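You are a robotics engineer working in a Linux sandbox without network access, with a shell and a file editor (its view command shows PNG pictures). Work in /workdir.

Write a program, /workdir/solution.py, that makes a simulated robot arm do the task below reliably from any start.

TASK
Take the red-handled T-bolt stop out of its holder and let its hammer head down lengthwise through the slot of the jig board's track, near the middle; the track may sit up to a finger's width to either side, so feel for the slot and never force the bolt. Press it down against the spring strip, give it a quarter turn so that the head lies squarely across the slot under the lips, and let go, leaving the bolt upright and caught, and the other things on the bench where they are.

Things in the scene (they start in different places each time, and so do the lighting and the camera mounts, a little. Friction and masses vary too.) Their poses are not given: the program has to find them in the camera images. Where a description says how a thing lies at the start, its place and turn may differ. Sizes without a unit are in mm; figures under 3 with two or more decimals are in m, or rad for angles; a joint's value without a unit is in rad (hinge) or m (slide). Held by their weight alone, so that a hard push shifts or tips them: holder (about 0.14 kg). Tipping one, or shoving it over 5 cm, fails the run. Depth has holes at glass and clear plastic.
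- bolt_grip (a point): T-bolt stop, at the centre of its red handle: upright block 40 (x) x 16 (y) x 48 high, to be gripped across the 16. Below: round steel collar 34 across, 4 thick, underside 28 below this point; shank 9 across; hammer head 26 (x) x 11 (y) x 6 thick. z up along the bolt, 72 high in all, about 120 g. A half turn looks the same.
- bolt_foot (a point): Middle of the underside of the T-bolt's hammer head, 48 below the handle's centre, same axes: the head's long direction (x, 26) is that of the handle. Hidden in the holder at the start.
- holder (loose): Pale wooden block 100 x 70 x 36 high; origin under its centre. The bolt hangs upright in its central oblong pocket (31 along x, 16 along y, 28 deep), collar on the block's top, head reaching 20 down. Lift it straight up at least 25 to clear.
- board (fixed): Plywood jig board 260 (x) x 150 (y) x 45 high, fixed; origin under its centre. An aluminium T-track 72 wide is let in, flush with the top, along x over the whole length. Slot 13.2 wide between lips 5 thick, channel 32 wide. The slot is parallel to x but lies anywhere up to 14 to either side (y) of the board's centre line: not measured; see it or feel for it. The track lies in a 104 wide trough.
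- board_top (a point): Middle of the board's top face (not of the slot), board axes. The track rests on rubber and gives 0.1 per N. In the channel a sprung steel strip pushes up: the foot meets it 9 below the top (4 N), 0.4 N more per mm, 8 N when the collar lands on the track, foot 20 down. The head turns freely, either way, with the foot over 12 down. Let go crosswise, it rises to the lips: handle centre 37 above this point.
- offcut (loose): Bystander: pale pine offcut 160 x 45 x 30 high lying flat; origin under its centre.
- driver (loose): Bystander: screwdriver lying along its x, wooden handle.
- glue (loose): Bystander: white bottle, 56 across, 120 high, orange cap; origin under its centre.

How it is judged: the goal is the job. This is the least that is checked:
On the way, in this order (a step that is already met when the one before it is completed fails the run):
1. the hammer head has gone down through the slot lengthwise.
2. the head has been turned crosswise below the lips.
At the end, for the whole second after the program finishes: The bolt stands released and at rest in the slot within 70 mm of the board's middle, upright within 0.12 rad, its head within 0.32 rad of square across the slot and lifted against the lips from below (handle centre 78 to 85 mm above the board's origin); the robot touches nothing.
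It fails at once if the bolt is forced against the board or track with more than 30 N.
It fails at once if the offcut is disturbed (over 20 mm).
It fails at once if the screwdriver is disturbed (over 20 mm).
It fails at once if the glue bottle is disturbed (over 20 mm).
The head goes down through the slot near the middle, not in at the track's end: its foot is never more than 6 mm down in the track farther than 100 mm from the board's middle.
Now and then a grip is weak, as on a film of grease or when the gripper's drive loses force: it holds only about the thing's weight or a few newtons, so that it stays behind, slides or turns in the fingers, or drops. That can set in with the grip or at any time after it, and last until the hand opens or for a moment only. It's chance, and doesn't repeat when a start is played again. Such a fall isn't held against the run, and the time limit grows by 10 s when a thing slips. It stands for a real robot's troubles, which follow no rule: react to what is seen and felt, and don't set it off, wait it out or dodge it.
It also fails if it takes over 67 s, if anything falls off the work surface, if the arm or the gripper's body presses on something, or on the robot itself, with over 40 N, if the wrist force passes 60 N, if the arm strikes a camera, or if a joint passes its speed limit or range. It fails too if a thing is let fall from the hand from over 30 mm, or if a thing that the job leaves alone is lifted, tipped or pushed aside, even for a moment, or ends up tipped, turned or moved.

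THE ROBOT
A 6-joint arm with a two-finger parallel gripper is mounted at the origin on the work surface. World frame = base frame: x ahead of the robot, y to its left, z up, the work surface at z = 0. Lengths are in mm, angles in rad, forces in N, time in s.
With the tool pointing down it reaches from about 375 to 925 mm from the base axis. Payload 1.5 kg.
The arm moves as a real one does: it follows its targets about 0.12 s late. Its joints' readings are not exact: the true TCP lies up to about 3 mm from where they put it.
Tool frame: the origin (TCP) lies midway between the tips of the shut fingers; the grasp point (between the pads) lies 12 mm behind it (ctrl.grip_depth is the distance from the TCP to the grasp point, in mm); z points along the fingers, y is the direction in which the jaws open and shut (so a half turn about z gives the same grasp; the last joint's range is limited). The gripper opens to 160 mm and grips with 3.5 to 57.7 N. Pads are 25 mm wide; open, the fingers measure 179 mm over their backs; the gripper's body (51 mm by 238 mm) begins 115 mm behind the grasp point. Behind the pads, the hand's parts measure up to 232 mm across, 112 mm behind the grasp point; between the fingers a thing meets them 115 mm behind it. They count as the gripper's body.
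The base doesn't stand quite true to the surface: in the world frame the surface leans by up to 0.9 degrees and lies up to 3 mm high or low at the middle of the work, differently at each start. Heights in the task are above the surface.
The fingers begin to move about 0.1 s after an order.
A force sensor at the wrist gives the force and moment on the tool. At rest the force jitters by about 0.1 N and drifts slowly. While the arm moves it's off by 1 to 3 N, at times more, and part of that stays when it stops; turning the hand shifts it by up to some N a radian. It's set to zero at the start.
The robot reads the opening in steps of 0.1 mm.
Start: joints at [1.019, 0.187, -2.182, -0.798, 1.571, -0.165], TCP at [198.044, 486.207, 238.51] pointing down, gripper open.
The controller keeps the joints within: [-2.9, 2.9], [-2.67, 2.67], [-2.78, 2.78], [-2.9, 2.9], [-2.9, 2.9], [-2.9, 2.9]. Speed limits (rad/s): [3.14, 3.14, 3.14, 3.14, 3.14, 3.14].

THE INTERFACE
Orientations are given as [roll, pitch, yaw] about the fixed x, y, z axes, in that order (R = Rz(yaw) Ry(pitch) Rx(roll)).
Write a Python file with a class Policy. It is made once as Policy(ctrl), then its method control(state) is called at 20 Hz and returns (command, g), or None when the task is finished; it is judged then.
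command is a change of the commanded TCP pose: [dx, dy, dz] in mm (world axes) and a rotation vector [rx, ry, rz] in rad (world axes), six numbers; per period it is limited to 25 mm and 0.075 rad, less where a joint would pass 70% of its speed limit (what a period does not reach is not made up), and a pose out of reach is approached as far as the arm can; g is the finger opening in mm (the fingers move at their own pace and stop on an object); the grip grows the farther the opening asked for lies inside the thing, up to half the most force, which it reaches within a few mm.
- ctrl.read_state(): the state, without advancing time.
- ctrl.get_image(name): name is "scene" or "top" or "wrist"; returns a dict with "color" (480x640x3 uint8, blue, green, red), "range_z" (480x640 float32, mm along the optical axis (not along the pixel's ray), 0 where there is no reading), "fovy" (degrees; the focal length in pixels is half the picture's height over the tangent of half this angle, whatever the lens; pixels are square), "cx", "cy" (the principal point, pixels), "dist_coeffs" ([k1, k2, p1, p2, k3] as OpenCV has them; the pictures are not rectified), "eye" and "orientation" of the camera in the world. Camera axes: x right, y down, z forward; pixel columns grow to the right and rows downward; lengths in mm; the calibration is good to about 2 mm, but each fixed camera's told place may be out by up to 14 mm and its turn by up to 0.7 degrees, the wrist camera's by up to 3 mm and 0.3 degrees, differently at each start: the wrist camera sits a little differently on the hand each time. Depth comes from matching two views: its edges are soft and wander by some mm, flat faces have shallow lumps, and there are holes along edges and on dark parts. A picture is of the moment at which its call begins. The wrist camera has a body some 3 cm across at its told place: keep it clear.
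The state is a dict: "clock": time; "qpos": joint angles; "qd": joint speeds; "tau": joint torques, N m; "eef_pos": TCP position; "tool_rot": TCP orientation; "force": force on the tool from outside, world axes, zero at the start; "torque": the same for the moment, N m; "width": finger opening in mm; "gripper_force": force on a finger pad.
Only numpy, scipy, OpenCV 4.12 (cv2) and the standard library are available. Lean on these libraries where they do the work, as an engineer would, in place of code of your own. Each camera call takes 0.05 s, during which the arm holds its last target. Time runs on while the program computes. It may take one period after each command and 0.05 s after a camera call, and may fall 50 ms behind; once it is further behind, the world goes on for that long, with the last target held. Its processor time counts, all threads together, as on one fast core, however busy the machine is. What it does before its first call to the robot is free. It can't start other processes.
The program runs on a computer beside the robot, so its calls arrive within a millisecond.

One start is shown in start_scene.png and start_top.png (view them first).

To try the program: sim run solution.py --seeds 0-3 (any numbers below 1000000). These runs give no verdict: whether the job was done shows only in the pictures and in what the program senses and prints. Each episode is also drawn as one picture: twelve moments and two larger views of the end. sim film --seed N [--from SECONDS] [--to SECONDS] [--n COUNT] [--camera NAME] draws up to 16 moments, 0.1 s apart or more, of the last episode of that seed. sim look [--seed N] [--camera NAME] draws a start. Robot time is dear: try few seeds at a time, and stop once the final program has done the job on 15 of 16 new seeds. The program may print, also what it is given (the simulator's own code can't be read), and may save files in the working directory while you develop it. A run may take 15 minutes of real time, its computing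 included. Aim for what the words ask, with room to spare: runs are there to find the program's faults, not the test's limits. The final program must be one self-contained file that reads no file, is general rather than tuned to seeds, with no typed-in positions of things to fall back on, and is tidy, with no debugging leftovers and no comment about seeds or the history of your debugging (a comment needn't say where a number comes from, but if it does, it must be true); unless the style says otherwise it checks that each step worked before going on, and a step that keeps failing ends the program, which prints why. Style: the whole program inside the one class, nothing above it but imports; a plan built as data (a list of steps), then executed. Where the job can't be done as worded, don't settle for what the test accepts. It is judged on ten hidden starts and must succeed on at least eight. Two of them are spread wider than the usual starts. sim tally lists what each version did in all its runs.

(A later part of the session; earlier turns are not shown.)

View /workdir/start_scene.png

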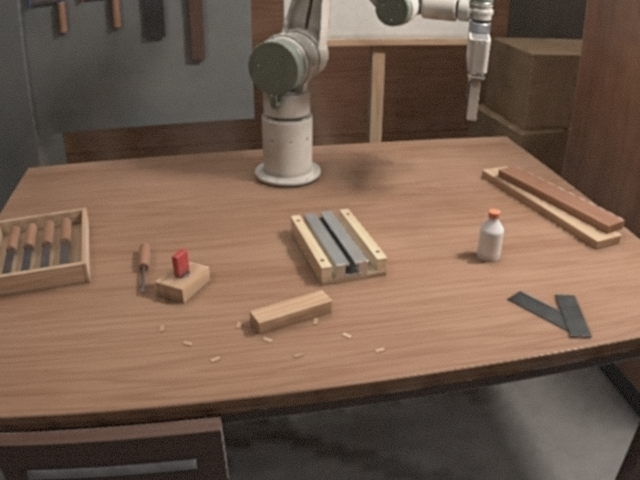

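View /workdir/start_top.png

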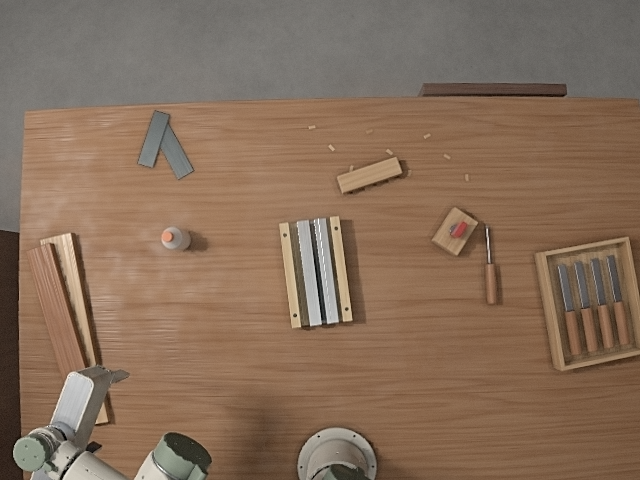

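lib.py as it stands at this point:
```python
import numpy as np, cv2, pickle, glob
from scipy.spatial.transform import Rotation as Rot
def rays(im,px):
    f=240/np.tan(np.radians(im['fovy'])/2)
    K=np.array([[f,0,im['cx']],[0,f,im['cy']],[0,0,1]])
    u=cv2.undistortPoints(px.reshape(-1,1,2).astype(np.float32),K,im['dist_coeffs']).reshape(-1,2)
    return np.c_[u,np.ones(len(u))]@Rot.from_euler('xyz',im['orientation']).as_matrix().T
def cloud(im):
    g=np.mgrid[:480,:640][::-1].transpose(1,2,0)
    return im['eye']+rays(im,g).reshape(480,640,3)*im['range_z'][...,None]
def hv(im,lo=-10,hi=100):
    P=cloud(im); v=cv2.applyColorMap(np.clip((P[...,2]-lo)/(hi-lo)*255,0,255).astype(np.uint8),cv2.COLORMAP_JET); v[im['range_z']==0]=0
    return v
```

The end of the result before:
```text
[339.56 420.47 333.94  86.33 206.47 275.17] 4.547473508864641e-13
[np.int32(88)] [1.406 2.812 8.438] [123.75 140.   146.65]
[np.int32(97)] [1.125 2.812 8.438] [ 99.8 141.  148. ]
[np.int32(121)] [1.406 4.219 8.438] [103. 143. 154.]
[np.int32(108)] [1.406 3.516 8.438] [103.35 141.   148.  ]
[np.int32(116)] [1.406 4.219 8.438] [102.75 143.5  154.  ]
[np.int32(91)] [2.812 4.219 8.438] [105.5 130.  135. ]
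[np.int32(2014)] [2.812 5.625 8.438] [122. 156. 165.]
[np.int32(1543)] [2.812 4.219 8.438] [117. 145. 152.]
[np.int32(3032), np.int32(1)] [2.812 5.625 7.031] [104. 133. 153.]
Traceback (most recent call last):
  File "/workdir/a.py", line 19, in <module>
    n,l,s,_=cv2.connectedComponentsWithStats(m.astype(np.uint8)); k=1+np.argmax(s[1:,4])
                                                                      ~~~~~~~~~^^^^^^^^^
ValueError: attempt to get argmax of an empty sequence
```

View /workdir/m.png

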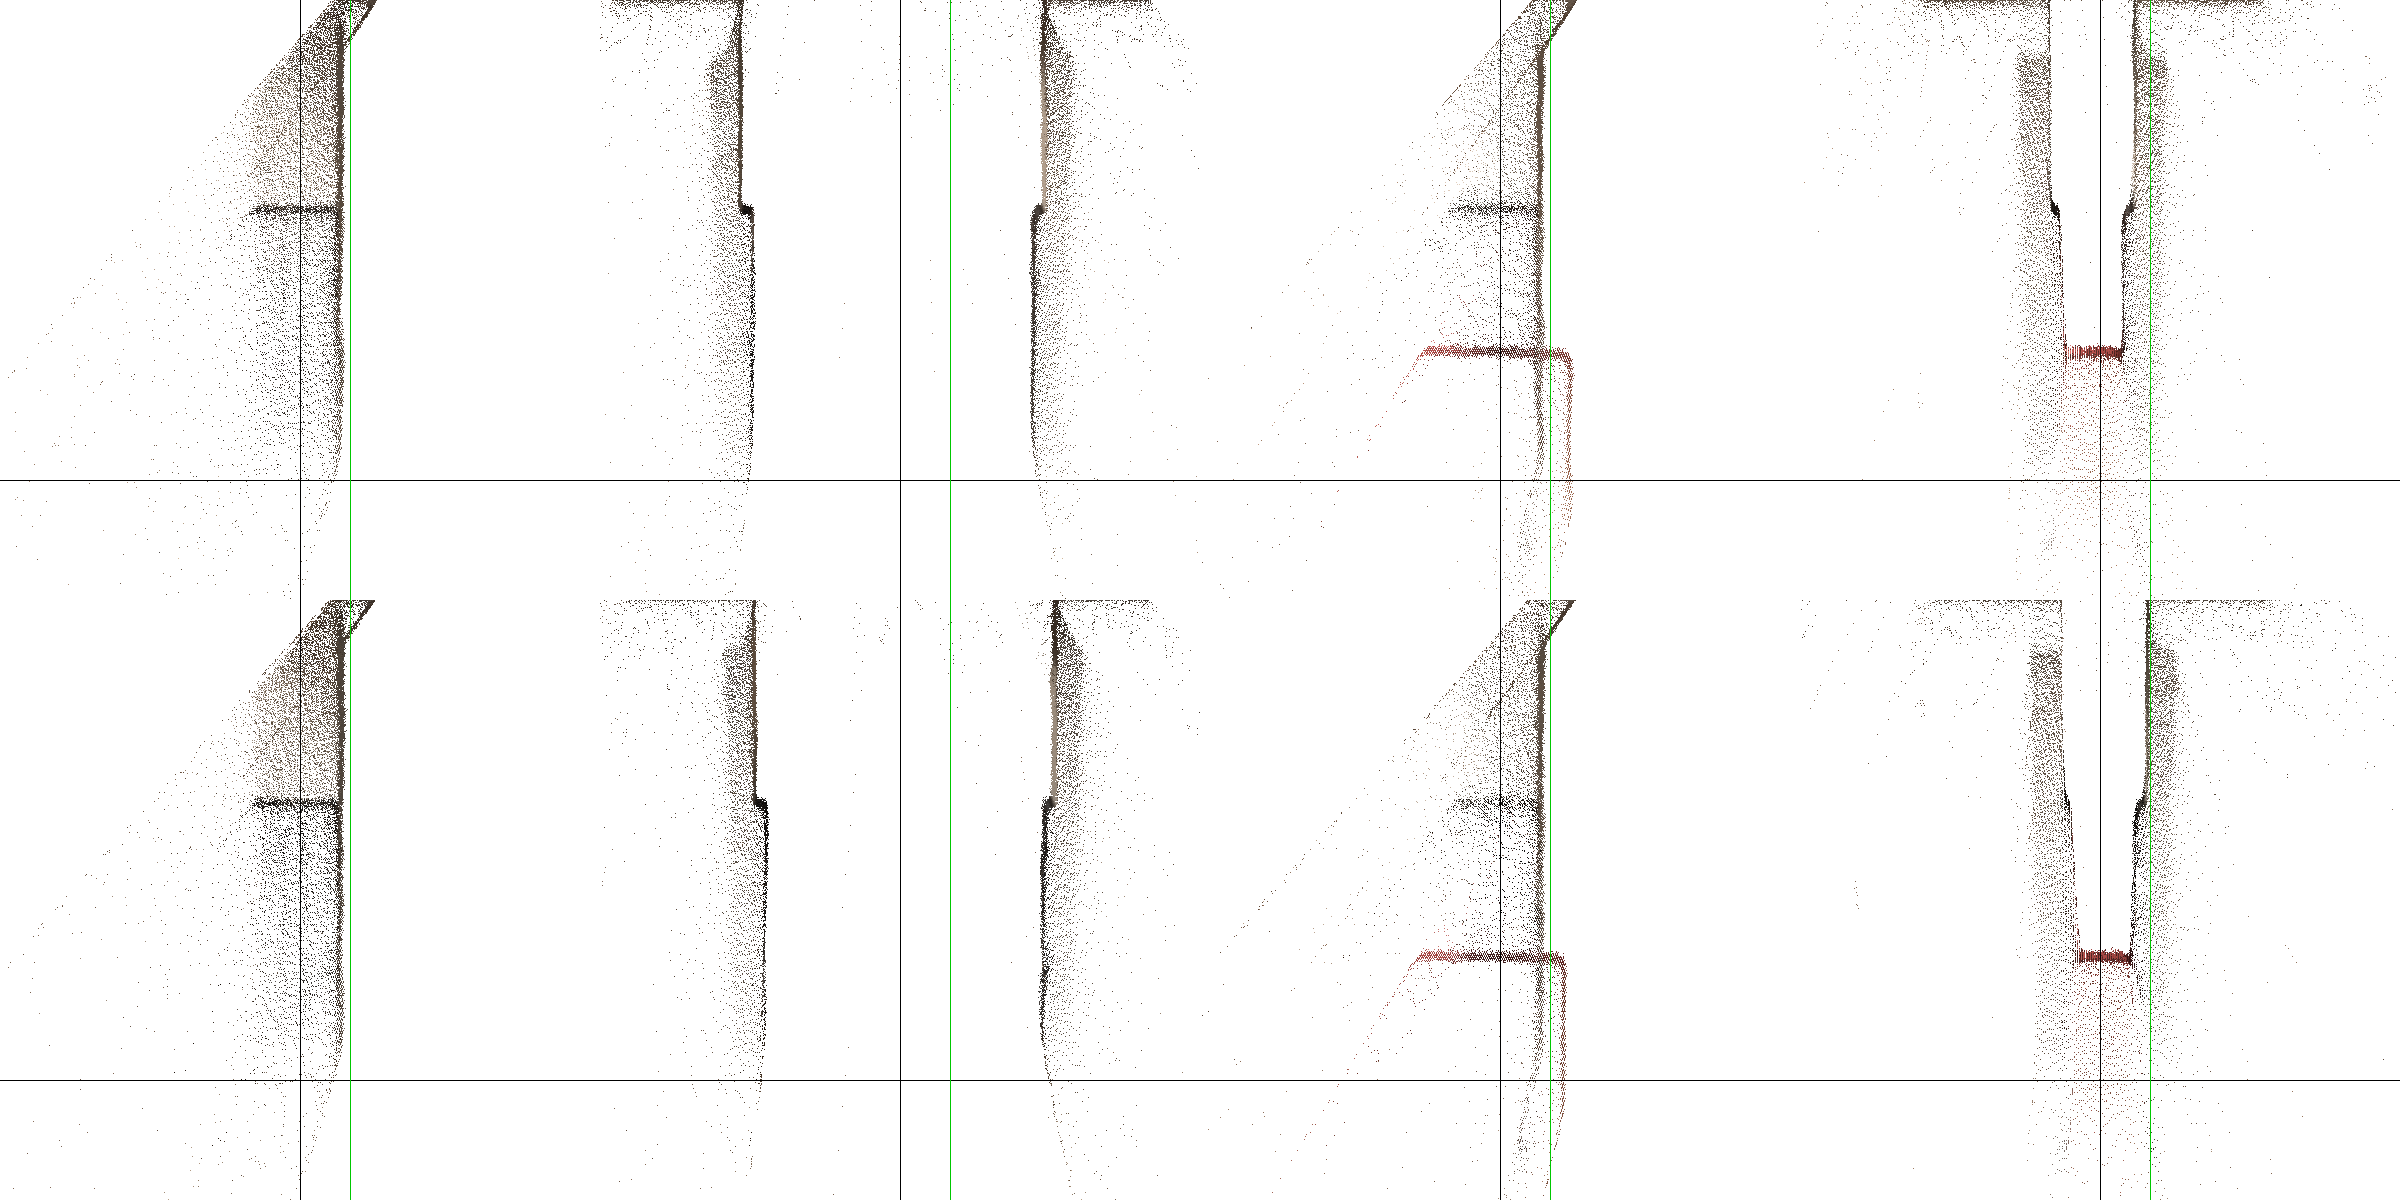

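```bash
cd /workdir; cat > solution.py <<'E'
import itertools

import cv2
import numpy as np
from scipy import ndimage, stats
from scipy.spatial.transform import Rotation


class Policy:
    """Takes the T-bolt stop from its holder and locks it in the jig board's track.

    Poses are 4x4 matrices; units are mm, rad, N and s. The bolt's frame sits at the
    handle's centre, the slot's frame at the middle of the slot on the track's top.
    Steps are generators that set `target` and `opening` and yield once a period.
    """

    class Fault(Exception):
        """A step did not do what it should."""

    PERIOD = 0.05
    TRIES = 4                     # failures of one step that end the program

    HANDLE = np.array([40.0, 16.0, 48.0])
    FOOT = 48.0                   # foot below the handle's centre
    BOARD = np.array([260.0, 150.0, 45.0])
    SLOT_WIDTH = 13.2
    SPRING_DEPTH = 9.0            # depth of the foot where it meets the strip
    CAUGHT_DEPTH = 11.0           # ... with the head against the lips
    TURN_DEPTH = 16.0             # ... for turning, midway between lips and collar

    TIP_DEPTH = 17.0              # fingertips below the handle's centre when gripping
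    JAW_GAP = 44.0                # opening around the upright handle
    TRAVEL_HEIGHT = 165.0         # TCP above the bench, clear of everything on it
    HOVER = 7.0                   # foot above the track while aiming
    TOUCH = 2.5                   # force that counts as contact
    BUMP = 14.0                   # force that stops a free move
    WRIST = 275.0                 # TCP to the wrist's centre
    MAX_LEAN = 0.97               # of the hand, when standing a fallen bolt up

    def __init__(self, ctrl):
        self.ctrl = ctrl
        self.state = None
        self.target = None        # TCP pose wanted
        self.sent = None          # TCP pose commanded so far
        self.opening = 160.0
        self.rays = {}
        self.bench = np.eye(4)    # work surface
        self.slot = None
        self.bolt = None          # where it was last seen or left
        self.held = None          # bolt in the tool frame while it is gripped
        self.held_width = None
        self.clutter = None       # points on the things that stand on the bench
        self.free_force = None    # force reading with the bolt touching nothing

        def always():
            return True

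        def fallen():
            return self.tilt(self.bolt) > 0.3

        def outside():
            return not self.in_slot(self.bolt)

        # name, action, when it is needed, step to go back to if it fails
        self.plan = [
            ("survey bench", self.survey_bench, always, "survey bench"),
            ("find slot", self.find_slot, always, "survey bench"),
            ("find bolt", self.find_bolt, always, "find bolt"),
            ("stand bolt up", self.stand_bolt_up, fallen, "find bolt"),
            ("grip", self.grip, always, "find bolt"),
            ("lift", self.lift, outside, "find bolt"),
            ("carry", self.carry, outside, "find bolt"),
            ("insert", self.insert, outside, "find bolt"),
            ("press", self.press, always, "find bolt"),
            ("turn", self.turn, always, "find bolt"),
            ("release", self.release, always, "find bolt"),
            ("inspect", self.inspect, always, "find bolt"),
        ]
        self.job = self.execute()

    # ---------------------------------------------------------------- execution

    def control(self, state):
        self.state = state
        if self.target is None:
            self.target = self.sent = self.tool()
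        try:
            next(self.job)
        except StopIteration:
            return None
        shift, spin = self.difference(self.sent, self.target)
        self.sent = self.target
        return np.r_[shift, spin], self.opening

    def execute(self):
        names = [step[0] for step in self.plan]
        failures = dict.fromkeys(names, 0)
        index = 0
        while index < len(self.plan):
            name, action, needed, fallback = self.plan[index]
            try:
                if needed():
                    yield from action()
                index += 1
            except self.Fault as fault:
                failures[name] += 1
                print(f"{self.state['clock']:.1f} s: '{name}' failed: {fault}")
                yield from self.free_hand()
                if failures[name] == self.TRIES:
                    print(f"giving up: '{name}' failed {self.TRIES} times")
                    return
                index = names.index(fallback)

    def require(self, condition, complaint):
        if not condition:
            raise self.Fault(complaint)

    # -------------------------------------------------------------------- steps

    def survey_bench(self):
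        """Rough places of the board and the bolt, from the top camera."""
        view = self.look("top")
        self.bench = self.fit_bench(view)
        self.slot = self.match_board(view, np.array([600.0, 0.0]), 560, 5.0)
        self.bolt = self.spot_handle(view)
        points = view["points"][::2, ::2][view["valid"][::2, ::2]]
        points = self.into(self.bench, points)
        from_bolt = np.linalg.norm(points - self.into(self.bench, self.bolt[:3, 3]), axis=1)
        standing = (points[:, 2] > 9) & (points[:, 2] < 135) & (from_bolt > 35)
        self.clutter = points[standing]
        self.clutter[:, :2] -= self.into(self.bench, self.slot[:3, 3])[:2]
        yield

    def find_slot(self):
        """Exact bench plane, board and slot, from the wrist camera."""
        self.opening = 110.0
        yield from self.move(self.above(self.slot, self.TRAVEL_HEIGHT + 15))
        yield from self.settle()
        view = self.look("wrist")
        self.bench = self.fit_bench(view)
        board = self.match_board(view, self.slot[:2, 3], 220, 2.5)
        self.slot = self.trace_slot(view, board, np.arange(-105, 106, 15), 20.0)
        self.board_middle = self.into(self.bench, board[:3, 3])[:2]

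    def find_bolt(self):
        """Exact pose of the bolt, wherever it stands or lies."""
        self.opening = 90.0
        yield from self.travel(self.above(self.bolt, self.TRAVEL_HEIGHT))
        view = self.look("wrist")
        if self.red_mask(view).sum() < 150:
            yield from self.search_bench()
            view = self.look("wrist")
        self.bolt = self.spot_handle(view)
        for _ in range(2):
            height = self.into(self.bench, self.bolt[:3, 3])[2]
            yield from self.move(self.above(self.bolt, max(height + 50, 125), self.target))
            yield from self.settle()
            self.view = self.look("wrist")
            self.bolt = self.fit_bolt(self.view)
            if np.hypot(*self.into(self.target, self.bolt[:3, 3])[:2]) < 20:
                break

    def stand_bolt_up(self):
        """Stands a fallen bolt on its foot, laying it down turned first if need be."""
        for _ in range(3):
            grasp, width, rest = self.plan_regrasp()
            self.opening = width + 20
            start = grasp @ self.pose(z=-45)
            yield from self.travel(self.raised(start, self.TRAVEL_HEIGHT))
            yield from self.move(start)
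            yield from self.move(grasp, speed=80)
            yield from self.close(width)
            self.held = np.linalg.inv(grasp) @ self.bolt
            self.bolt = self.pose(*self.bolt[:3, 3])
            yield from self.move(self.raised(grasp, self.TRAVEL_HEIGHT))
            place = rest @ np.linalg.inv(self.held)
            yield from self.move(self.raised(place, self.TRAVEL_HEIGHT))
            self.bolt = rest
            yield from self.move(self.lifted(place, 9))
            yield from self.set_down(16)
            yield from self.free_hand()
            yield from self.find_bolt()
            if self.tilt(self.bolt) < 0.3:
                return
        raise self.Fault("the bolt will not stay upright")

    def grip(self):
        if self.tilt(self.bolt) < 0.15:
            self.bolt = self.upright(self.bolt)
        grasp = min((self.bolt @ self.pose(z=-self.TIP_DEPTH, roll=np.pi, yaw=yaw)
                     for yaw in (0, np.pi)), key=lambda pose: abs(self.wrist_turn(pose)))
        self.opening = self.JAW_GAP
        yield from self.move(grasp @ self.pose(z=-55))
        yield from self.move(grasp, speed=100)
        yield from self.settle()
        yield from self.close(self.HANDLE[1])
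        self.held = self.see_held(self.look("wrist"))

    def lift(self):
        """Lifts a little, sees that the bolt came along, then lifts it clear."""
        start, before = self.target, self.held
        yield from self.move(self.lifted(start, 10))
        yield from self.wait(0.15)
        self.held = self.see_held(self.look("wrist"))
        shift, spin = self.difference(before, self.held)
        if abs(shift[2]) > 2.5 or np.linalg.norm(spin) > 0.1:
            yield from self.move(self.lifted(start, max(shift[2], 0)))
            raise self.Fault("the bolt slid in the fingers")
        yield from self.move(self.raised(self.target, self.carry_height()))

    def carry(self):
        over = self.holding_at(self.slot_pose(-self.HOVER - 10))
        yield from self.move(self.raised(over, self.carry_height()))
        yield from self.wait(0.15)
        self.held = self.see_held(self.look("wrist"))
        self.bolt = self.tool() @ self.held

    def insert(self):
        """Aims by sight, then feels for the slot with light touches to either side."""
        yield from self.aim()
        for side in (0, 1.4, -1.4, 2.8, -2.8, 4.2, -4.2, 5.6, -5.6):
            yield from self.move(self.holding_at(self.slot_pose(-2.5, side)))
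            yield from self.wait(0.25)
            self.free_force = yield from self.mean_force()
            touched = yield from self.creep(2.5 + self.SPRING_DEPTH + 3, 5.0, self.TOUCH)
            yield from self.wait(0.15)
            depth = self.see_depth()
            if depth > self.SPRING_DEPTH - 3:
                return
            print(f"on the lip at {side:+.1f} mm" if touched else "the bolt slid in the fingers")
            yield from self.move(self.lifted(self.target, max(depth, 0) + 3))
        raise self.Fault("the head does not go into the slot")

    def press(self):
        """Presses the foot down against the strip until the head is free to turn."""
        for _ in range(4):
            depth = self.see_depth()
            self.require(self.tilt(self.bolt) < 0.12, "the bolt leans")
            if depth > self.TURN_DEPTH - 1.5:
                return
            blocked = yield from self.creep(self.TURN_DEPTH - depth, 7.0, 13.0)
            self.require(not blocked, "the bolt does not go down")
            yield from self.wait(0.25)
        raise self.Fault("the bolt keeps sliding up in the fingers")

    def turn(self):
        """Turns the head crosswise about the shank, giving way to sideways force."""
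        across, start = self.slot[:3, 1], self.target
        pivot = self.upright(start @ self.held)
        skew = self.skew(pivot)
        angle = min((-skew, -skew + np.copysign(np.pi, skew)), key=lambda a: (
            abs(a) > 1.8, abs(self.wrist_turn(start) + a)))
        rest = yield from self.mean_force()
        give = 0.0
        for share in self.ramp(0.4 + abs(angle)):
            push = (self.state["force"] - rest) @ across
            give += 0.03 * (push - np.clip(push, -3, 3))
            self.target = pivot @ self.pose(yaw=share * angle) @ np.linalg.inv(pivot) @ start
            self.target[:3, 3] += give * across
            yield from self.tick()
            self.require(np.linalg.norm(self.state["force"] - rest) < self.BUMP, "the head jams")
        yield from self.wait(0.25)
        depth = self.see_depth()
        self.require(abs(self.skew(self.bolt)) < 0.15 and depth > self.CAUGHT_DEPTH - 1.5,
                     "the head is not crosswise under the lips")

    def release(self):
        yield from self.free_hand()
        yield from self.settle()

    def inspect(self):
        self.bolt = self.fit_bolt(self.look("wrist"))
        x, y, z = self.into(self.slot, self.bolt[:3, 3])
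        skew, tilt = self.skew(self.bolt), self.tilt(self.bolt)
        found = (f"handle {z:.1f} mm above the track, {x:.1f} along and {y:.1f} across the slot, "
                 f"{skew:.3f} rad off square, leaning {tilt:.3f} rad")
        self.require(abs(z - self.FOOT + self.CAUGHT_DEPTH) < 3 and abs(x) < 65 and abs(y) < 7
                     and abs(skew) < 0.2 and tilt < 0.12, found)
        print("done:", found)
        yield

    # ----------------------------------------------------------- parts of steps

    def search_bench(self):
        """Moves the arm out of the top camera's way, then over the handle it shows."""
        x, y = self.bolt[:2, 3]
        aside = self.pose(yaw=np.arctan2(y, x) - np.copysign(0.7, y)) @ self.pose(x=480)
        yield from self.travel(self.above(aside, self.TRAVEL_HEIGHT + 40))
        self.bolt = self.spot_handle(self.look("top"))
        yield from self.travel(self.above(self.bolt, self.TRAVEL_HEIGHT))

    def aim(self):
        """Brings the foot over the slot, with bolt and slot seen in the same picture."""
        for _ in range(3):
            yield from self.move(self.holding_at(self.slot_pose(-self.HOVER)))
            yield from self.settle()
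            view = self.look("wrist")
            self.held = self.see_held(view)
            self.slot = self.trace_slot(view, self.slot, np.arange(35, 111, 12.5), 8.0)
            foot = self.into(self.slot, (view["tool"] @ self.held @ self.pose(z=-self.FOOT))[:3, 3])
            if abs(foot[1]) < 1.5 and abs(foot[2] - self.HOVER) < 3:
                return
        raise self.Fault("the bolt keeps moving in the fingers")

    def close(self, width):
        self.opening = 0.0
        yield from self.wait(0.3)
        for _ in range(20):
            before = self.state["width"]
            yield from self.wait(0.1)
            if before - self.state["width"] < 0.3:
                break
        self.require(abs(self.state["width"] - width) < 3, "the fingers missed the handle")
        self.held_width = width
        self.free_force = self.state["force"]

    def set_down(self, distance):
        """Lowers the bolt until it bears on something."""
        yield from self.wait(0.3)
        self.free_force = yield from self.mean_force()
        yield from self.creep(distance, 6.0, self.TOUCH)

    def free_hand(self):
        """Lets go of the bolt where it is supported, and backs the hand off it."""
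        if self.held is not None:
            self.bolt = self.tool() @ self.held
            if self.in_slot(self.bolt):
                lengthwise = abs(self.skew(self.bolt)) > 1.3
                rest = self.SPRING_DEPTH if lengthwise else self.CAUGHT_DEPTH + 0.5
                rise = max(self.foot_depth(self.bolt) - rest, 0)
                self.held_width = None
                yield from self.move(self.lifted(self.target, rise), speed=15, guarded=False)
                yield from self.wait(0.15)
        self.held = self.held_width = None
        self.opening = self.state["width"] + self.JAW_GAP - self.HANDLE[1]
        yield from self.wait(0.5)
        if self.into(self.bench, self.target[:3, 3])[2] < self.TRAVEL_HEIGHT - 40:
            yield from self.move(self.target @ self.pose(z=-60), guarded=False)

    def carry_height(self):
        """TCP height at which the foot passes well over the board."""
        foot = (self.held @ self.pose(z=-self.FOOT))[2, 3]
        return self.BOARD[2] + 30 + foot

    def slot_pose(self, depth, side=0.0):
        """Bolt lengthwise in the middle of the slot with its foot `depth` down."""
        return self.slot @ self.pose(y=side, z=self.FOOT - depth)

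    def holding_at(self, bolt):
        """Tool pose that puts the held bolt at `bolt`, or a half turn from it."""
        return min((bolt @ self.pose(yaw=yaw) @ np.linalg.inv(self.held) for yaw in (0, np.pi)),
                   key=lambda pose: abs(self.wrist_turn(pose)))

    def see_depth(self):
        view = self.look("wrist")
        self.held = self.see_held(view)
        self.bolt = view["tool"] @ self.held
        return self.foot_depth(self.bolt)

    def foot_depth(self, bolt):
        return -self.into(self.slot, (bolt @ self.pose(z=-self.FOOT))[:3, 3])[2]

    def in_slot(self, bolt):
        x, y, z = self.into(self.slot, (bolt @ self.pose(z=-self.FOOT))[:3, 3])
        return abs(x) < 60 and abs(y) < 10 and -23 < z < -4 and self.tilt(bolt) < 0.3

    def skew(self, bolt):
        """Angle by which the head is off square across the slot."""
        x, y, _ = self.slot[:3, :3].T @ bolt[:3, 0]
        return np.arctan2(y, x) % np.pi - np.pi / 2

    # ---------------------------------------------------- regrasping after a fall

    def plan_regrasp(self):
        raise self.Fault("todo")

    # ------------------------------------------------------------------- motion

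    def tick(self):
        yield
        if self.held_width and self.state["width"] < self.held_width - 5:
            self.target = self.tool()
            raise self.Fault("the bolt slipped out of the fingers")

    def wait(self, seconds):
        for _ in range(round(seconds / self.PERIOD)):
            yield from self.tick()

    def mean_force(self):
        readings = []
        for _ in range(3):
            yield from self.tick()
            readings.append(self.state["force"])
        return np.mean(readings, axis=0)

    def ramp(self, seconds):
        """Shares of the way, period by period, of a minimum-jerk move."""
        t = np.linspace(0, 1, int(np.ceil(seconds / self.PERIOD)) + 1)[1:]
        return t ** 3 * (10 - 15 * t + 6 * t * t)

    def move(self, goal, speed=400.0, guarded=True):
        """Straight move at up to `speed`; the wrist never turns through its end stop."""
        start, rest = self.target, self.state["force"]
        a, b = self.attitude(start), self.attitude(goal)
        distance = np.linalg.norm(goal[:3, 3] - start[:3, 3])
        seconds = max(1.9 * distance / speed, 0.075 * np.sqrt(distance),
                      1.5 * np.linalg.norm(b - a), 0.15)
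        for share in self.ramp(seconds):
            self.target = self.from_attitude(a + share * (b - a),
                                             start[:3, 3] + share * (goal - start)[:3, 3])
            yield from self.tick()
            if guarded and np.linalg.norm(self.state["force"] - rest) > self.BUMP:
                self.target = self.tool()
                raise self.Fault("bumped into something")

    def settle(self):
        """Waits for the arm in free space and makes up what it is short of its target."""
        goal = self.target
        for _ in range(2):
            yield from self.wait(0.3)
            for _ in range(10):
                if np.abs(self.state["qd"]).max() < 0.01:
                    break
                yield from self.tick()
            shift, spin = self.difference(self.tool(), goal)
            if np.linalg.norm(shift) < 1.0 and np.linalg.norm(spin) < 0.005:
                return
            self.target = self.sent = self.tool()
            yield from self.move(goal)

    def travel(self, goal):
        """Goes to `goal` by way of the travel height."""
        if self.into(self.bench, self.target[:3, 3])[2] < self.TRAVEL_HEIGHT - 5:
            yield from self.move(self.raised(self.target, self.TRAVEL_HEIGHT))
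        yield from self.move(goal)
        yield from self.wait(0.25)

    def creep(self, distance, speed, limit):
        """Goes slowly down; stops and returns True once pushed up by more than `limit`."""
        periods = int(np.ceil(distance / speed / self.PERIOD))
        for period in range(periods + 3):
            if period < periods:
                self.target = self.lifted(self.target, -distance / periods)
            yield from self.tick()
            if (self.state["force"] - self.free_force) @ self.bench[:3, 2] > limit:
                self.target = self.lifted(self.target, 0.15 * speed)
                return True
        return False

    # --------------------------------------------------------------- perception

    def look(self, camera):
        """A picture, with the world point of each pixel and the tool's pose at the time."""
        self.state = self.ctrl.read_state()
        view = dict(self.ctrl.get_image(camera), tool=self.tool())
        rows, columns = view["range_z"].shape
        focal = rows / 2 / np.tan(np.radians(view["fovy"]) / 2)
        view["matrix"] = np.array([[focal, 0, view["cx"]], [0, focal, view["cy"]], [0, 0, 1]])
        if camera not in self.rays:
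            pixels = np.dstack(np.meshgrid(np.arange(columns), np.arange(rows))).astype(np.float32)
            flat = cv2.undistortPoints(pixels.reshape(-1, 1, 2), view["matrix"], view["dist_coeffs"])
            self.rays[camera] = cv2.convertPointsToHomogeneous(flat).reshape(rows, columns, 3)
        view["pose"] = self.pose(*view["eye"], *view["orientation"])
        view["rays"] = cv2.transform(self.rays[camera], view["pose"][:3, :3])
        view["points"] = view["rays"] * view["range_z"][..., None] + np.float32(view["eye"])
        view["valid"] = view["range_z"] > 0
        return view

    def red_mask(self, view):
        """Pixels of the largest red patch at bench level."""
        hue, saturation, value = cv2.split(cv2.cvtColor(view["color"], cv2.COLOR_BGR2HSV_FULL))
        red = ((hue < 7) | (hue > 238)) & (saturation > 90) & (value > 40)
        red &= ~view["valid"] | (view["points"][..., 2] > -25)
        count, labels, sizes, _ = cv2.connectedComponentsWithStats(red.astype(np.uint8))
        return labels == 1 + np.argmax(sizes[1:, cv2.CC_STAT_AREA]) if count > 1 else red

    def spot_handle(self, view):
        """Rough place of the handle, facing away from the robot."""
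        points = view["points"][self.red_mask(view) & view["valid"]]
        self.require(len(points) > 15, "no red handle in sight")
        x, y, z = np.median(points, axis=0)
        return self.pose(x, y, z - self.HANDLE[2] / 2, yaw=np.arctan2(y, x))

    @staticmethod
    def fit_plane(points, tolerances):
        """Middle and unit normal of the points' plane, shedding outliers in stages."""
        near = points = points.astype(float)
        for tolerance in (*tolerances, np.inf):
            middle = near.mean(axis=0)
            normal = np.linalg.eigh(np.cov(near.T))[1][:, 0]
            near = points[np.abs((points - middle) @ normal) < tolerance]
        return middle, normal

    def fit_bench(self, view):
        points = view["points"][::5, ::5][view["valid"][::5, ::5]]
        points = points[np.abs(points[:, 2]) < 30]
        self.require(len(points) > 500, "the bench is not in sight")
        middle, normal = self.fit_plane(points, (12, 6, 4, 3))
        normal *= np.sign(normal[2])
        return self.frame(normal, [1, 0, 0], [0, 0, middle @ normal / normal[2]])

    def match_board(self, view, around, radius, cell):
        """Pose of the board's top: the best match of its outline in a map of heights."""
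        points = self.into(self.bench, view["points"][::2, ::2][view["valid"][::2, ::2]])
        size = int(2 * radius / cell)
        cells = np.floor((points[:, :2] - around + radius) / cell).astype(int)
        seen = ((cells >= 0) & (cells < size)).all(axis=1) & (points[:, 2] < 100)
        level = np.zeros((size, size), np.float32)
        level[tuple(cells[seen].T)] = np.where(np.abs(points[seen, 2] - self.BOARD[2]) < 12, 1, -1)
        steps = np.arange(-int(175 / cell), int(175 / cell) + 1) * cell
        u, v = np.meshgrid(steps, steps, indexing="ij")
        length, width = self.BOARD[:2] / 2

        def match(yaw):
            x = np.abs(u * np.cos(yaw) + v * np.sin(yaw))
            y = np.abs(v * np.cos(yaw) - u * np.sin(yaw))
            inside = (x < length) & (y < width)
            trough = (y > 22) & (y < 52)
            border = ~inside & (x < length + 20) & (y < width + 20)
            score = cv2.filter2D(level, -1, np.float32(inside & ~trough) - border,
                                 borderType=cv2.BORDER_CONSTANT)
            _, best, _, (column, row) = cv2.minMaxLoc(score)
            return best * cell ** 2, yaw, row, column

        rough = max(match(yaw) for yaw in np.arange(-np.pi / 2, np.pi / 2, 0.12))[1]
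        area, yaw, row, column = max(match(rough + d) for d in np.arange(-0.08, 0.09, 0.02))
        self.require(area > 0.25 * self.BOARD[0] * self.BOARD[1], "no board in sight")
        x, y = around - radius + (np.array([row, column]) + 0.5) * cell
        return self.bench @ self.pose(x, y, self.BOARD[2], yaw=yaw)

    def trace_slot(self, view, guess, stations, reach):
        """Corrects `guess` to the dark slot's centre line, found at stations along it."""
        points = self.into(guess, view["points"][::2, ::2][view["valid"][::2, ::2]])
        x, y, z = points.T
        top = (x > stations[0]) & (x < stations[-1]) & (np.abs(y) < 30) & (np.abs(z) < 5)
        self.require(top.sum() > 100, "the track is not in sight")
        guess = guess @ self.pose(z=np.median(z[top]))

        sides = np.arange(-reach - 12, reach + 12, 0.1)
        x, y = np.meshgrid(stations[:, None] + np.arange(-5, 6), sides, indexing="ij")
        grid = np.c_[x.ravel(), y.ravel(), np.zeros(x.size)] @ guess[:3, :3].T + guess[:3, 3]
        pixels = np.float32(self.project(view, grid)[0]).reshape(*x.shape, 2)
        grey = np.float32(cv2.cvtColor(view["color"], cv2.COLOR_BGR2GRAY))
        profiles = cv2.remap(grey, pixels, None, cv2.INTER_LINEAR)
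        profiles = profiles.reshape(len(stations), -1, len(sides)).mean(axis=1)
        slope = ndimage.gaussian_filter1d(profiles, 6, order=1)
        half = round(self.SLOT_WIDTH / 2 / 0.1)
        edges = (np.maximum(np.roll(slope, -half, axis=1), 0)
                 * np.maximum(-np.roll(slope, half, axis=1), 0) * (np.abs(sides) < reach))
        centres = sides[edges.argmax(axis=1)]
        line = stats.siegelslopes(centres, stations)
        good = np.abs(centres - line.intercept - line.slope * stations) < 0.7
        self.require(good.mean() > 0.55 and edges.max() > 0.1, "the slot is not clearly seen")
        gradient, offset = np.polyfit(stations[good], centres[good], 1)
        return guess @ self.pose(y=offset, yaw=np.arctan(gradient))

    def project(self, view, points):
        """Pixels and depths of world points in a picture."""
        local = self.into(view["pose"], points)
        pixels = cv2.projectPoints(local, np.zeros(3), np.zeros(3), view["matrix"],
                                   view["dist_coeffs"])[0]
        return pixels.reshape(-1, 2), local[:, 2]

    def handle_face(self, view):
        """Frame (x along the longer side, z outward) and size of the best seen handle face."""
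        mask = self.red_mask(view)
        core = ndimage.binary_erosion(mask, iterations=2, mask=mask) & view["valid"]
        points = view["points"][core].astype(float)
        self.require(len(points) > 80, "no red handle in sight")
        a, b, c = points[np.random.default_rng(0).integers(len(points), size=(3, 80))]
        normals = np.cross(b - a, c - a)
        lengths = np.linalg.norm(normals, axis=1)
        close = np.abs(points @ normals.T - (a * normals).sum(axis=1)) < lengths
        middle, normal = self.fit_plane(points[close[:, close.sum(axis=0).argmax()]], (1.0,))
        face = self.frame(normal * np.sign(normal @ (view["eye"] - middle)),
                          np.eye(3)[np.abs(normal).argmin()], middle)

        rays = view["rays"][mask] @ face[:3, :3]
        eye = self.into(face, view["eye"])
        hits = eye - rays * eye[2] / rays[:, 2:]
        behind = -self.into(face, view["points"][mask])[:, 2]
        flat = hits[(behind < 2.5) | ~view["valid"][mask], :2]
        (x, y), size, degrees = cv2.minAreaRect(np.float32(flat))
        yaw = np.radians(degrees) + (np.pi / 2 if size[0] < size[1] else 0)
        return face @ self.pose(x, y, yaw=yaw), np.array(sorted(size, reverse=True))

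    def fit_bolt(self, view):
        """Pose of the bolt: tries the seen face as each side of the handle in turn."""
        face, size = self.handle_face(view)
        rim = [(15 * np.cos(a), 15 * np.sin(a), -26) for a in np.arange(8) * np.pi / 4]
        steel = np.array(rim + [(x, 0, -45) for x in (-10, -5, 0, 5, 10)] + [(0, 0, -35)])
        options = []
        for turn in Rotation.create_group("O").as_matrix().round():
            extent = np.abs(turn) @ self.HANDLE
            bolt = np.eye(4)
            bolt[:3, :3], bolt[2, 3] = turn, -extent[2] / 2
            bolt = face @ bolt
            points = steel @ bolt[:3, :3].T + bolt[:3, 3]
            pixels, depths = self.project(view, points)
            columns, rows = np.clip(pixels.round().astype(int), 0, [639, 479]).T
            seen = view["range_z"][rows, columns]
            floating = (seen > depths + 3).sum()
            buried = (self.into(self.bench, points)[:, 2] < -3).sum()
            options.append((np.abs(extent[:2] - size).sum() + 2 * (floating + buried), bolt))
        misfit, bolt = min(options, key=lambda option: option[0])
        self.require(misfit < 25, "the red patch does not look like the handle")
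        return bolt

    def see_held(self, view):
        """The bolt in the tool frame; between the pads it can only slide and pitch."""
        bolt = np.linalg.inv(view["tool"]) @ self.fit_bolt(view)
        top = (bolt @ self.pose(z=self.HANDLE[2] / 2))[:3, 3]
        self.require(abs(top[1]) < 8 and top[2] < 0 and bolt[2, 2] < -0.7,
                     "the bolt is not properly between the fingers")
        pitch = np.arctan2(-bolt[0, 2], -bolt[2, 2])
        return (self.pose(*top, roll=np.pi, pitch=pitch if abs(pitch) > 0.05 else 0)
                @ self.pose(z=-self.HANDLE[2] / 2))

    # ----------------------------------------------------------------- geometry

    @staticmethod
    def pose(x=0.0, y=0.0, z=0.0, roll=0.0, pitch=0.0, yaw=0.0):
        pose = np.eye(4)
        pose[:3, :3] = Rotation.from_euler("xyz", [roll, pitch, yaw]).as_matrix()
        pose[:3, 3] = x, y, z
        return pose

    @staticmethod
    def frame(z, toward, origin):
        """Pose with the given z axis and its x axis as near to `toward` as can be."""
        y = np.cross(z, toward)
        y /= np.linalg.norm(y)
        return np.vstack([np.c_[np.cross(y, z), y, z, origin], [0, 0, 0, 1]])

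    @staticmethod
    def into(pose, points):
        return (points - pose[:3, 3]) @ pose[:3, :3]

    @staticmethod
    def difference(start, end):
        spin = Rotation.from_matrix(end[:3, :3] @ start[:3, :3].T).as_rotvec()
        return end[:3, 3] - start[:3, 3], spin

    @staticmethod
    def attitude(tool):
        """A tool pose's lean from straight down (rotation vector, x and y) and its yaw."""
        axis = np.cross([0, 0, -1], tool[:3, 2])
        lean = axis / np.sinc(np.arccos(np.clip(-tool[2, 2], -1, 1)) / np.pi)
        x, y, _ = Rotation.from_rotvec(-lean).apply(tool[:3, 0])
        return np.array([lean[0], lean[1], np.arctan2(y, x)])

    def from_attitude(self, attitude, position):
        tool = self.pose(*position, roll=np.pi, yaw=attitude[2])
        tool[:3, :3] = Rotation.from_rotvec([*attitude[:2], 0]).as_matrix() @ tool[:3, :3]
        return tool

    def tool(self):
        return self.pose(*self.state["eef_pos"], *self.state["tool_rot"])

    def wrist_turn(self, tool):
        """The tool's yaw from the arm's direction, which the last joint has to give."""
        x, y, _ = tool[:3, 3] - self.WRIST * tool[:3, 2]
        return self.attitude(tool)[2] - np.arctan2(y, x)

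    def tilt(self, bolt):
        return np.arccos(np.clip(bolt[:3, 2] @ self.bench[:3, 2], -1, 1))

    def upright(self, bolt):
        """The bolt's pose straightened about the top of its handle."""
        top = (bolt @ self.pose(z=self.HANDLE[2] / 2))[:3, 3]
        return self.frame(self.bench[:3, 2], bolt[:3, 0], top) @ self.pose(z=-self.HANDLE[2] / 2)

    def lifted(self, pose, rise):
        pose = pose.copy()
        pose[:3, 3] += rise * self.bench[:3, 2]
        return pose

    def raised(self, pose, height):
        return self.lifted(pose, height - self.into(self.bench, pose[:3, 3])[2])

    def above(self, thing, height, heading=None):
        """Tool pointing down over a thing, turned like `heading` or else away from the base."""
        toward = thing[:3, 3] if heading is None else heading[:3, 0]
        return self.raised(self.frame(-self.bench[:3, 2], toward, thing[:3, 3]), height)
E
sed -i 's/yield from self.move(self.above(self.slot, self.TRAVEL_HEIGHT + 15))/yield from self.move(self.above(self.slot, self.TRAVEL_HEIGHT + 15, self.slot))/' solution.py
cat > off.py <<'E'
from lib import *
import time
from solution import Policy
np.set_printoptions(precision=3,suppress=True,linewidth=200)
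class C:
    def read_state(s): return s.st
    def get_image(s,n): return s.im
def view(p,im,st,n):
    p.ctrl.im=im;p.ctrl.st=st;return p.look(n)
def pr(T): return np.r_[T[:3,3],Rot.from_matrix(T[:3,:3]).as_euler('xyz')]
if __name__=='__main__':
  for x in sorted(glob.glob('d/s_*')):
    d=pickle.load(open(x,'rb'));p=Policy(C());view(p,d['top'],d['st'],'top');t=time.process_time();list(p.survey_bench());print(pr(p.slot),pr(p.bolt),time.process_time()-t)
  for x in sorted(glob.glob('d/r_*')):
    log,ims=pickle.load(open(x,'rb'));p=Policy(C());view(p,ims['top'],log[0],'top');list(p.survey_bench());print('top',pr(p.slot))
    t=time.process_time()
    v=view(p,ims['b1'],ims['b1']['st'],'wrist');p.bench=p.fit_bench(v);b=p.match_board(v,p.slot[:2,3],220,2.5);p.slot=p.trace_slot(v,b,np.arange(-105,106,15),20);print(pr(p.bench),pr(b),pr(p.slot),time.process_time()-t)
    for k in ('b2','s1','s2'):
        v=view(p,ims[k],ims[k]['st'],'wrist');print(k,pr(np.linalg.inv(p.slot)@p.trace_slot(v,p.slot,np.arange(35,111,12.5),8)))
    for k in ('h1','h2','h3','g','l','s1','s2'):
        t=time.process_time();v=view(p,ims[k],ims[k]['st'],'wrist');B=p.fit_bolt(v);t=time.process_time()-t;print(k,pr(B),p.handle_face(v)[1],pr(p.see_held(v)) if k[0]!='h' else '',round(t,3))
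E
python3 off.py
```

```text
[566.941 187.672  50.684  -0.004  -0.011   0.069] [ 546.408 -248.894   58.584    0.       0.      -0.427] 0.14627911000000005
[637.179 136.834  52.397   0.015  -0.003  -0.251] [ 469.574 -139.209   56.614    0.       0.      -0.288] 0.13002541999999995
[453.158 217.136  35.167   0.013   0.013   0.269] [407.935 -55.443  43.948   0.      0.     -0.135] 0.12574299
[487.66  152.033  54.21    0.009   0.007  -0.291] [ 593.958 -154.323   57.028    0.       0.      -0.254] 0.13331537000000004
top [453.158 217.136  35.167   0.013   0.013   0.269]
[0.    0.    5.188 0.001 0.015 0.   ] [460.025 198.35   43.552   0.005   0.014   0.269] [461.645 192.47   43.372   0.005   0.014   0.273] 0.39269659999999984
b2 [ 0.    -0.176  0.651 -0.     0.     0.001]
s1 [ 0.    -0.205  0.697 -0.     0.     0.001]
s2 [ 0.    -0.275  0.792 -0.     0.     0.001]
h1 [413.575 -66.503  64.204   0.025   0.027   0.202] [37.678 15.956]  0.014
h2 [413.598 -67.971  64.532   0.01   -0.016  -2.892] [37.101 14.446]  0.014
h3 [414.139 -68.785  64.881   0.036  -0.022  -2.892] [38.051 15.698]  0.018
g [412.978 -64.815  65.068   0.012   0.017   0.191] [38.337 17.217] [-0.927 -1.649 -7.94   3.142  0.     0.   ] 0.027
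l [412.429 -64.814 141.601  -0.007   0.013   0.208] [39.323 17.086] [-1.091 -1.931 -7.918  3.142  0.     0.   ] 0.034
s1 [458.457 198.966 121.824   0.002   0.014   0.246] [40.076 16.771] [-0.987 -1.904 -7.978  3.142  0.     0.   ] 0.029
s2 [458.434 198.324 106.703   0.04   -0.019  -2.925] [39.593 16.821] [-1.067 -1.833 -7.842  3.142  0.     0.   ] 0.035
top [487.66  152.033  54.21    0.009   0.007  -0.291]
[0.    0.    3.492 0.014 0.001 0.   ] [476.454 150.165  50.063   0.013   0.005  -0.291] [479.182 159.282  49.833   0.013   0.005  -0.286] 0.3320598600000002
b2 [ 0.    -0.361 -0.155  0.     0.    -0.002]
s1 [ 0.    -0.438 -0.103  0.     0.    -0.001]
s2 [ 0.    -0.468 -0.207  0.     0.    -0.001]
h1 [ 585.525 -154.07    65.83    -0.03    -0.004   -3.126] [37.807 15.592]  0.02
h2 [ 585.277 -154.971   65.708   -0.034    0.      -3.072] [38.004 14.527]  0.018
h3 [ 585.338 -154.649   65.389   -0.048   -0.01    -3.112] [38.069 14.631]  0.023
g [ 585.332 -151.569   65.734   -0.015   -0.013   -3.114] [37.912 16.205] [-1.749  0.808 -6.776  3.142  0.     0.   ] 0.029
l [ 584.978 -151.367  141.341   -0.017   -0.005   -3.12 ] [38.585 16.165] [-1.978  0.863 -6.849  3.142  0.     0.   ] 0.029
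Traceback (most recent call last):
  File "/workdir/off.py", line 21, in <module>
    t=time.process_time();v=view(p,ims[k],ims[k]['st'],'wrist');B=p.fit_bolt(v);t=time.process_time()-t;print(k,pr(B),p.handle_face(v)[1],pr(p.see_held(v)) if k[0]!='h' else '',round(t,3))
                                                                                                                                             ~~~~~~~~~~^^^
  File "/workdir/solution.py", line 613, in see_held
    self.require(abs(top[1]) < 8 and top[2] < 0 and bolt[2, 2] < -0.7,
    ~~~~~~~~~~~~^^^^^^^^^^^^^^^^^^^^^^^^^^^^^^^^^^^^^^^^^^^^^^^^^^^^^^
  File "/workdir/solution.py", line 116, in require
    raise self.Fault(complaint)
solution.Policy.Fault: the bolt is not properly between the fingers
```

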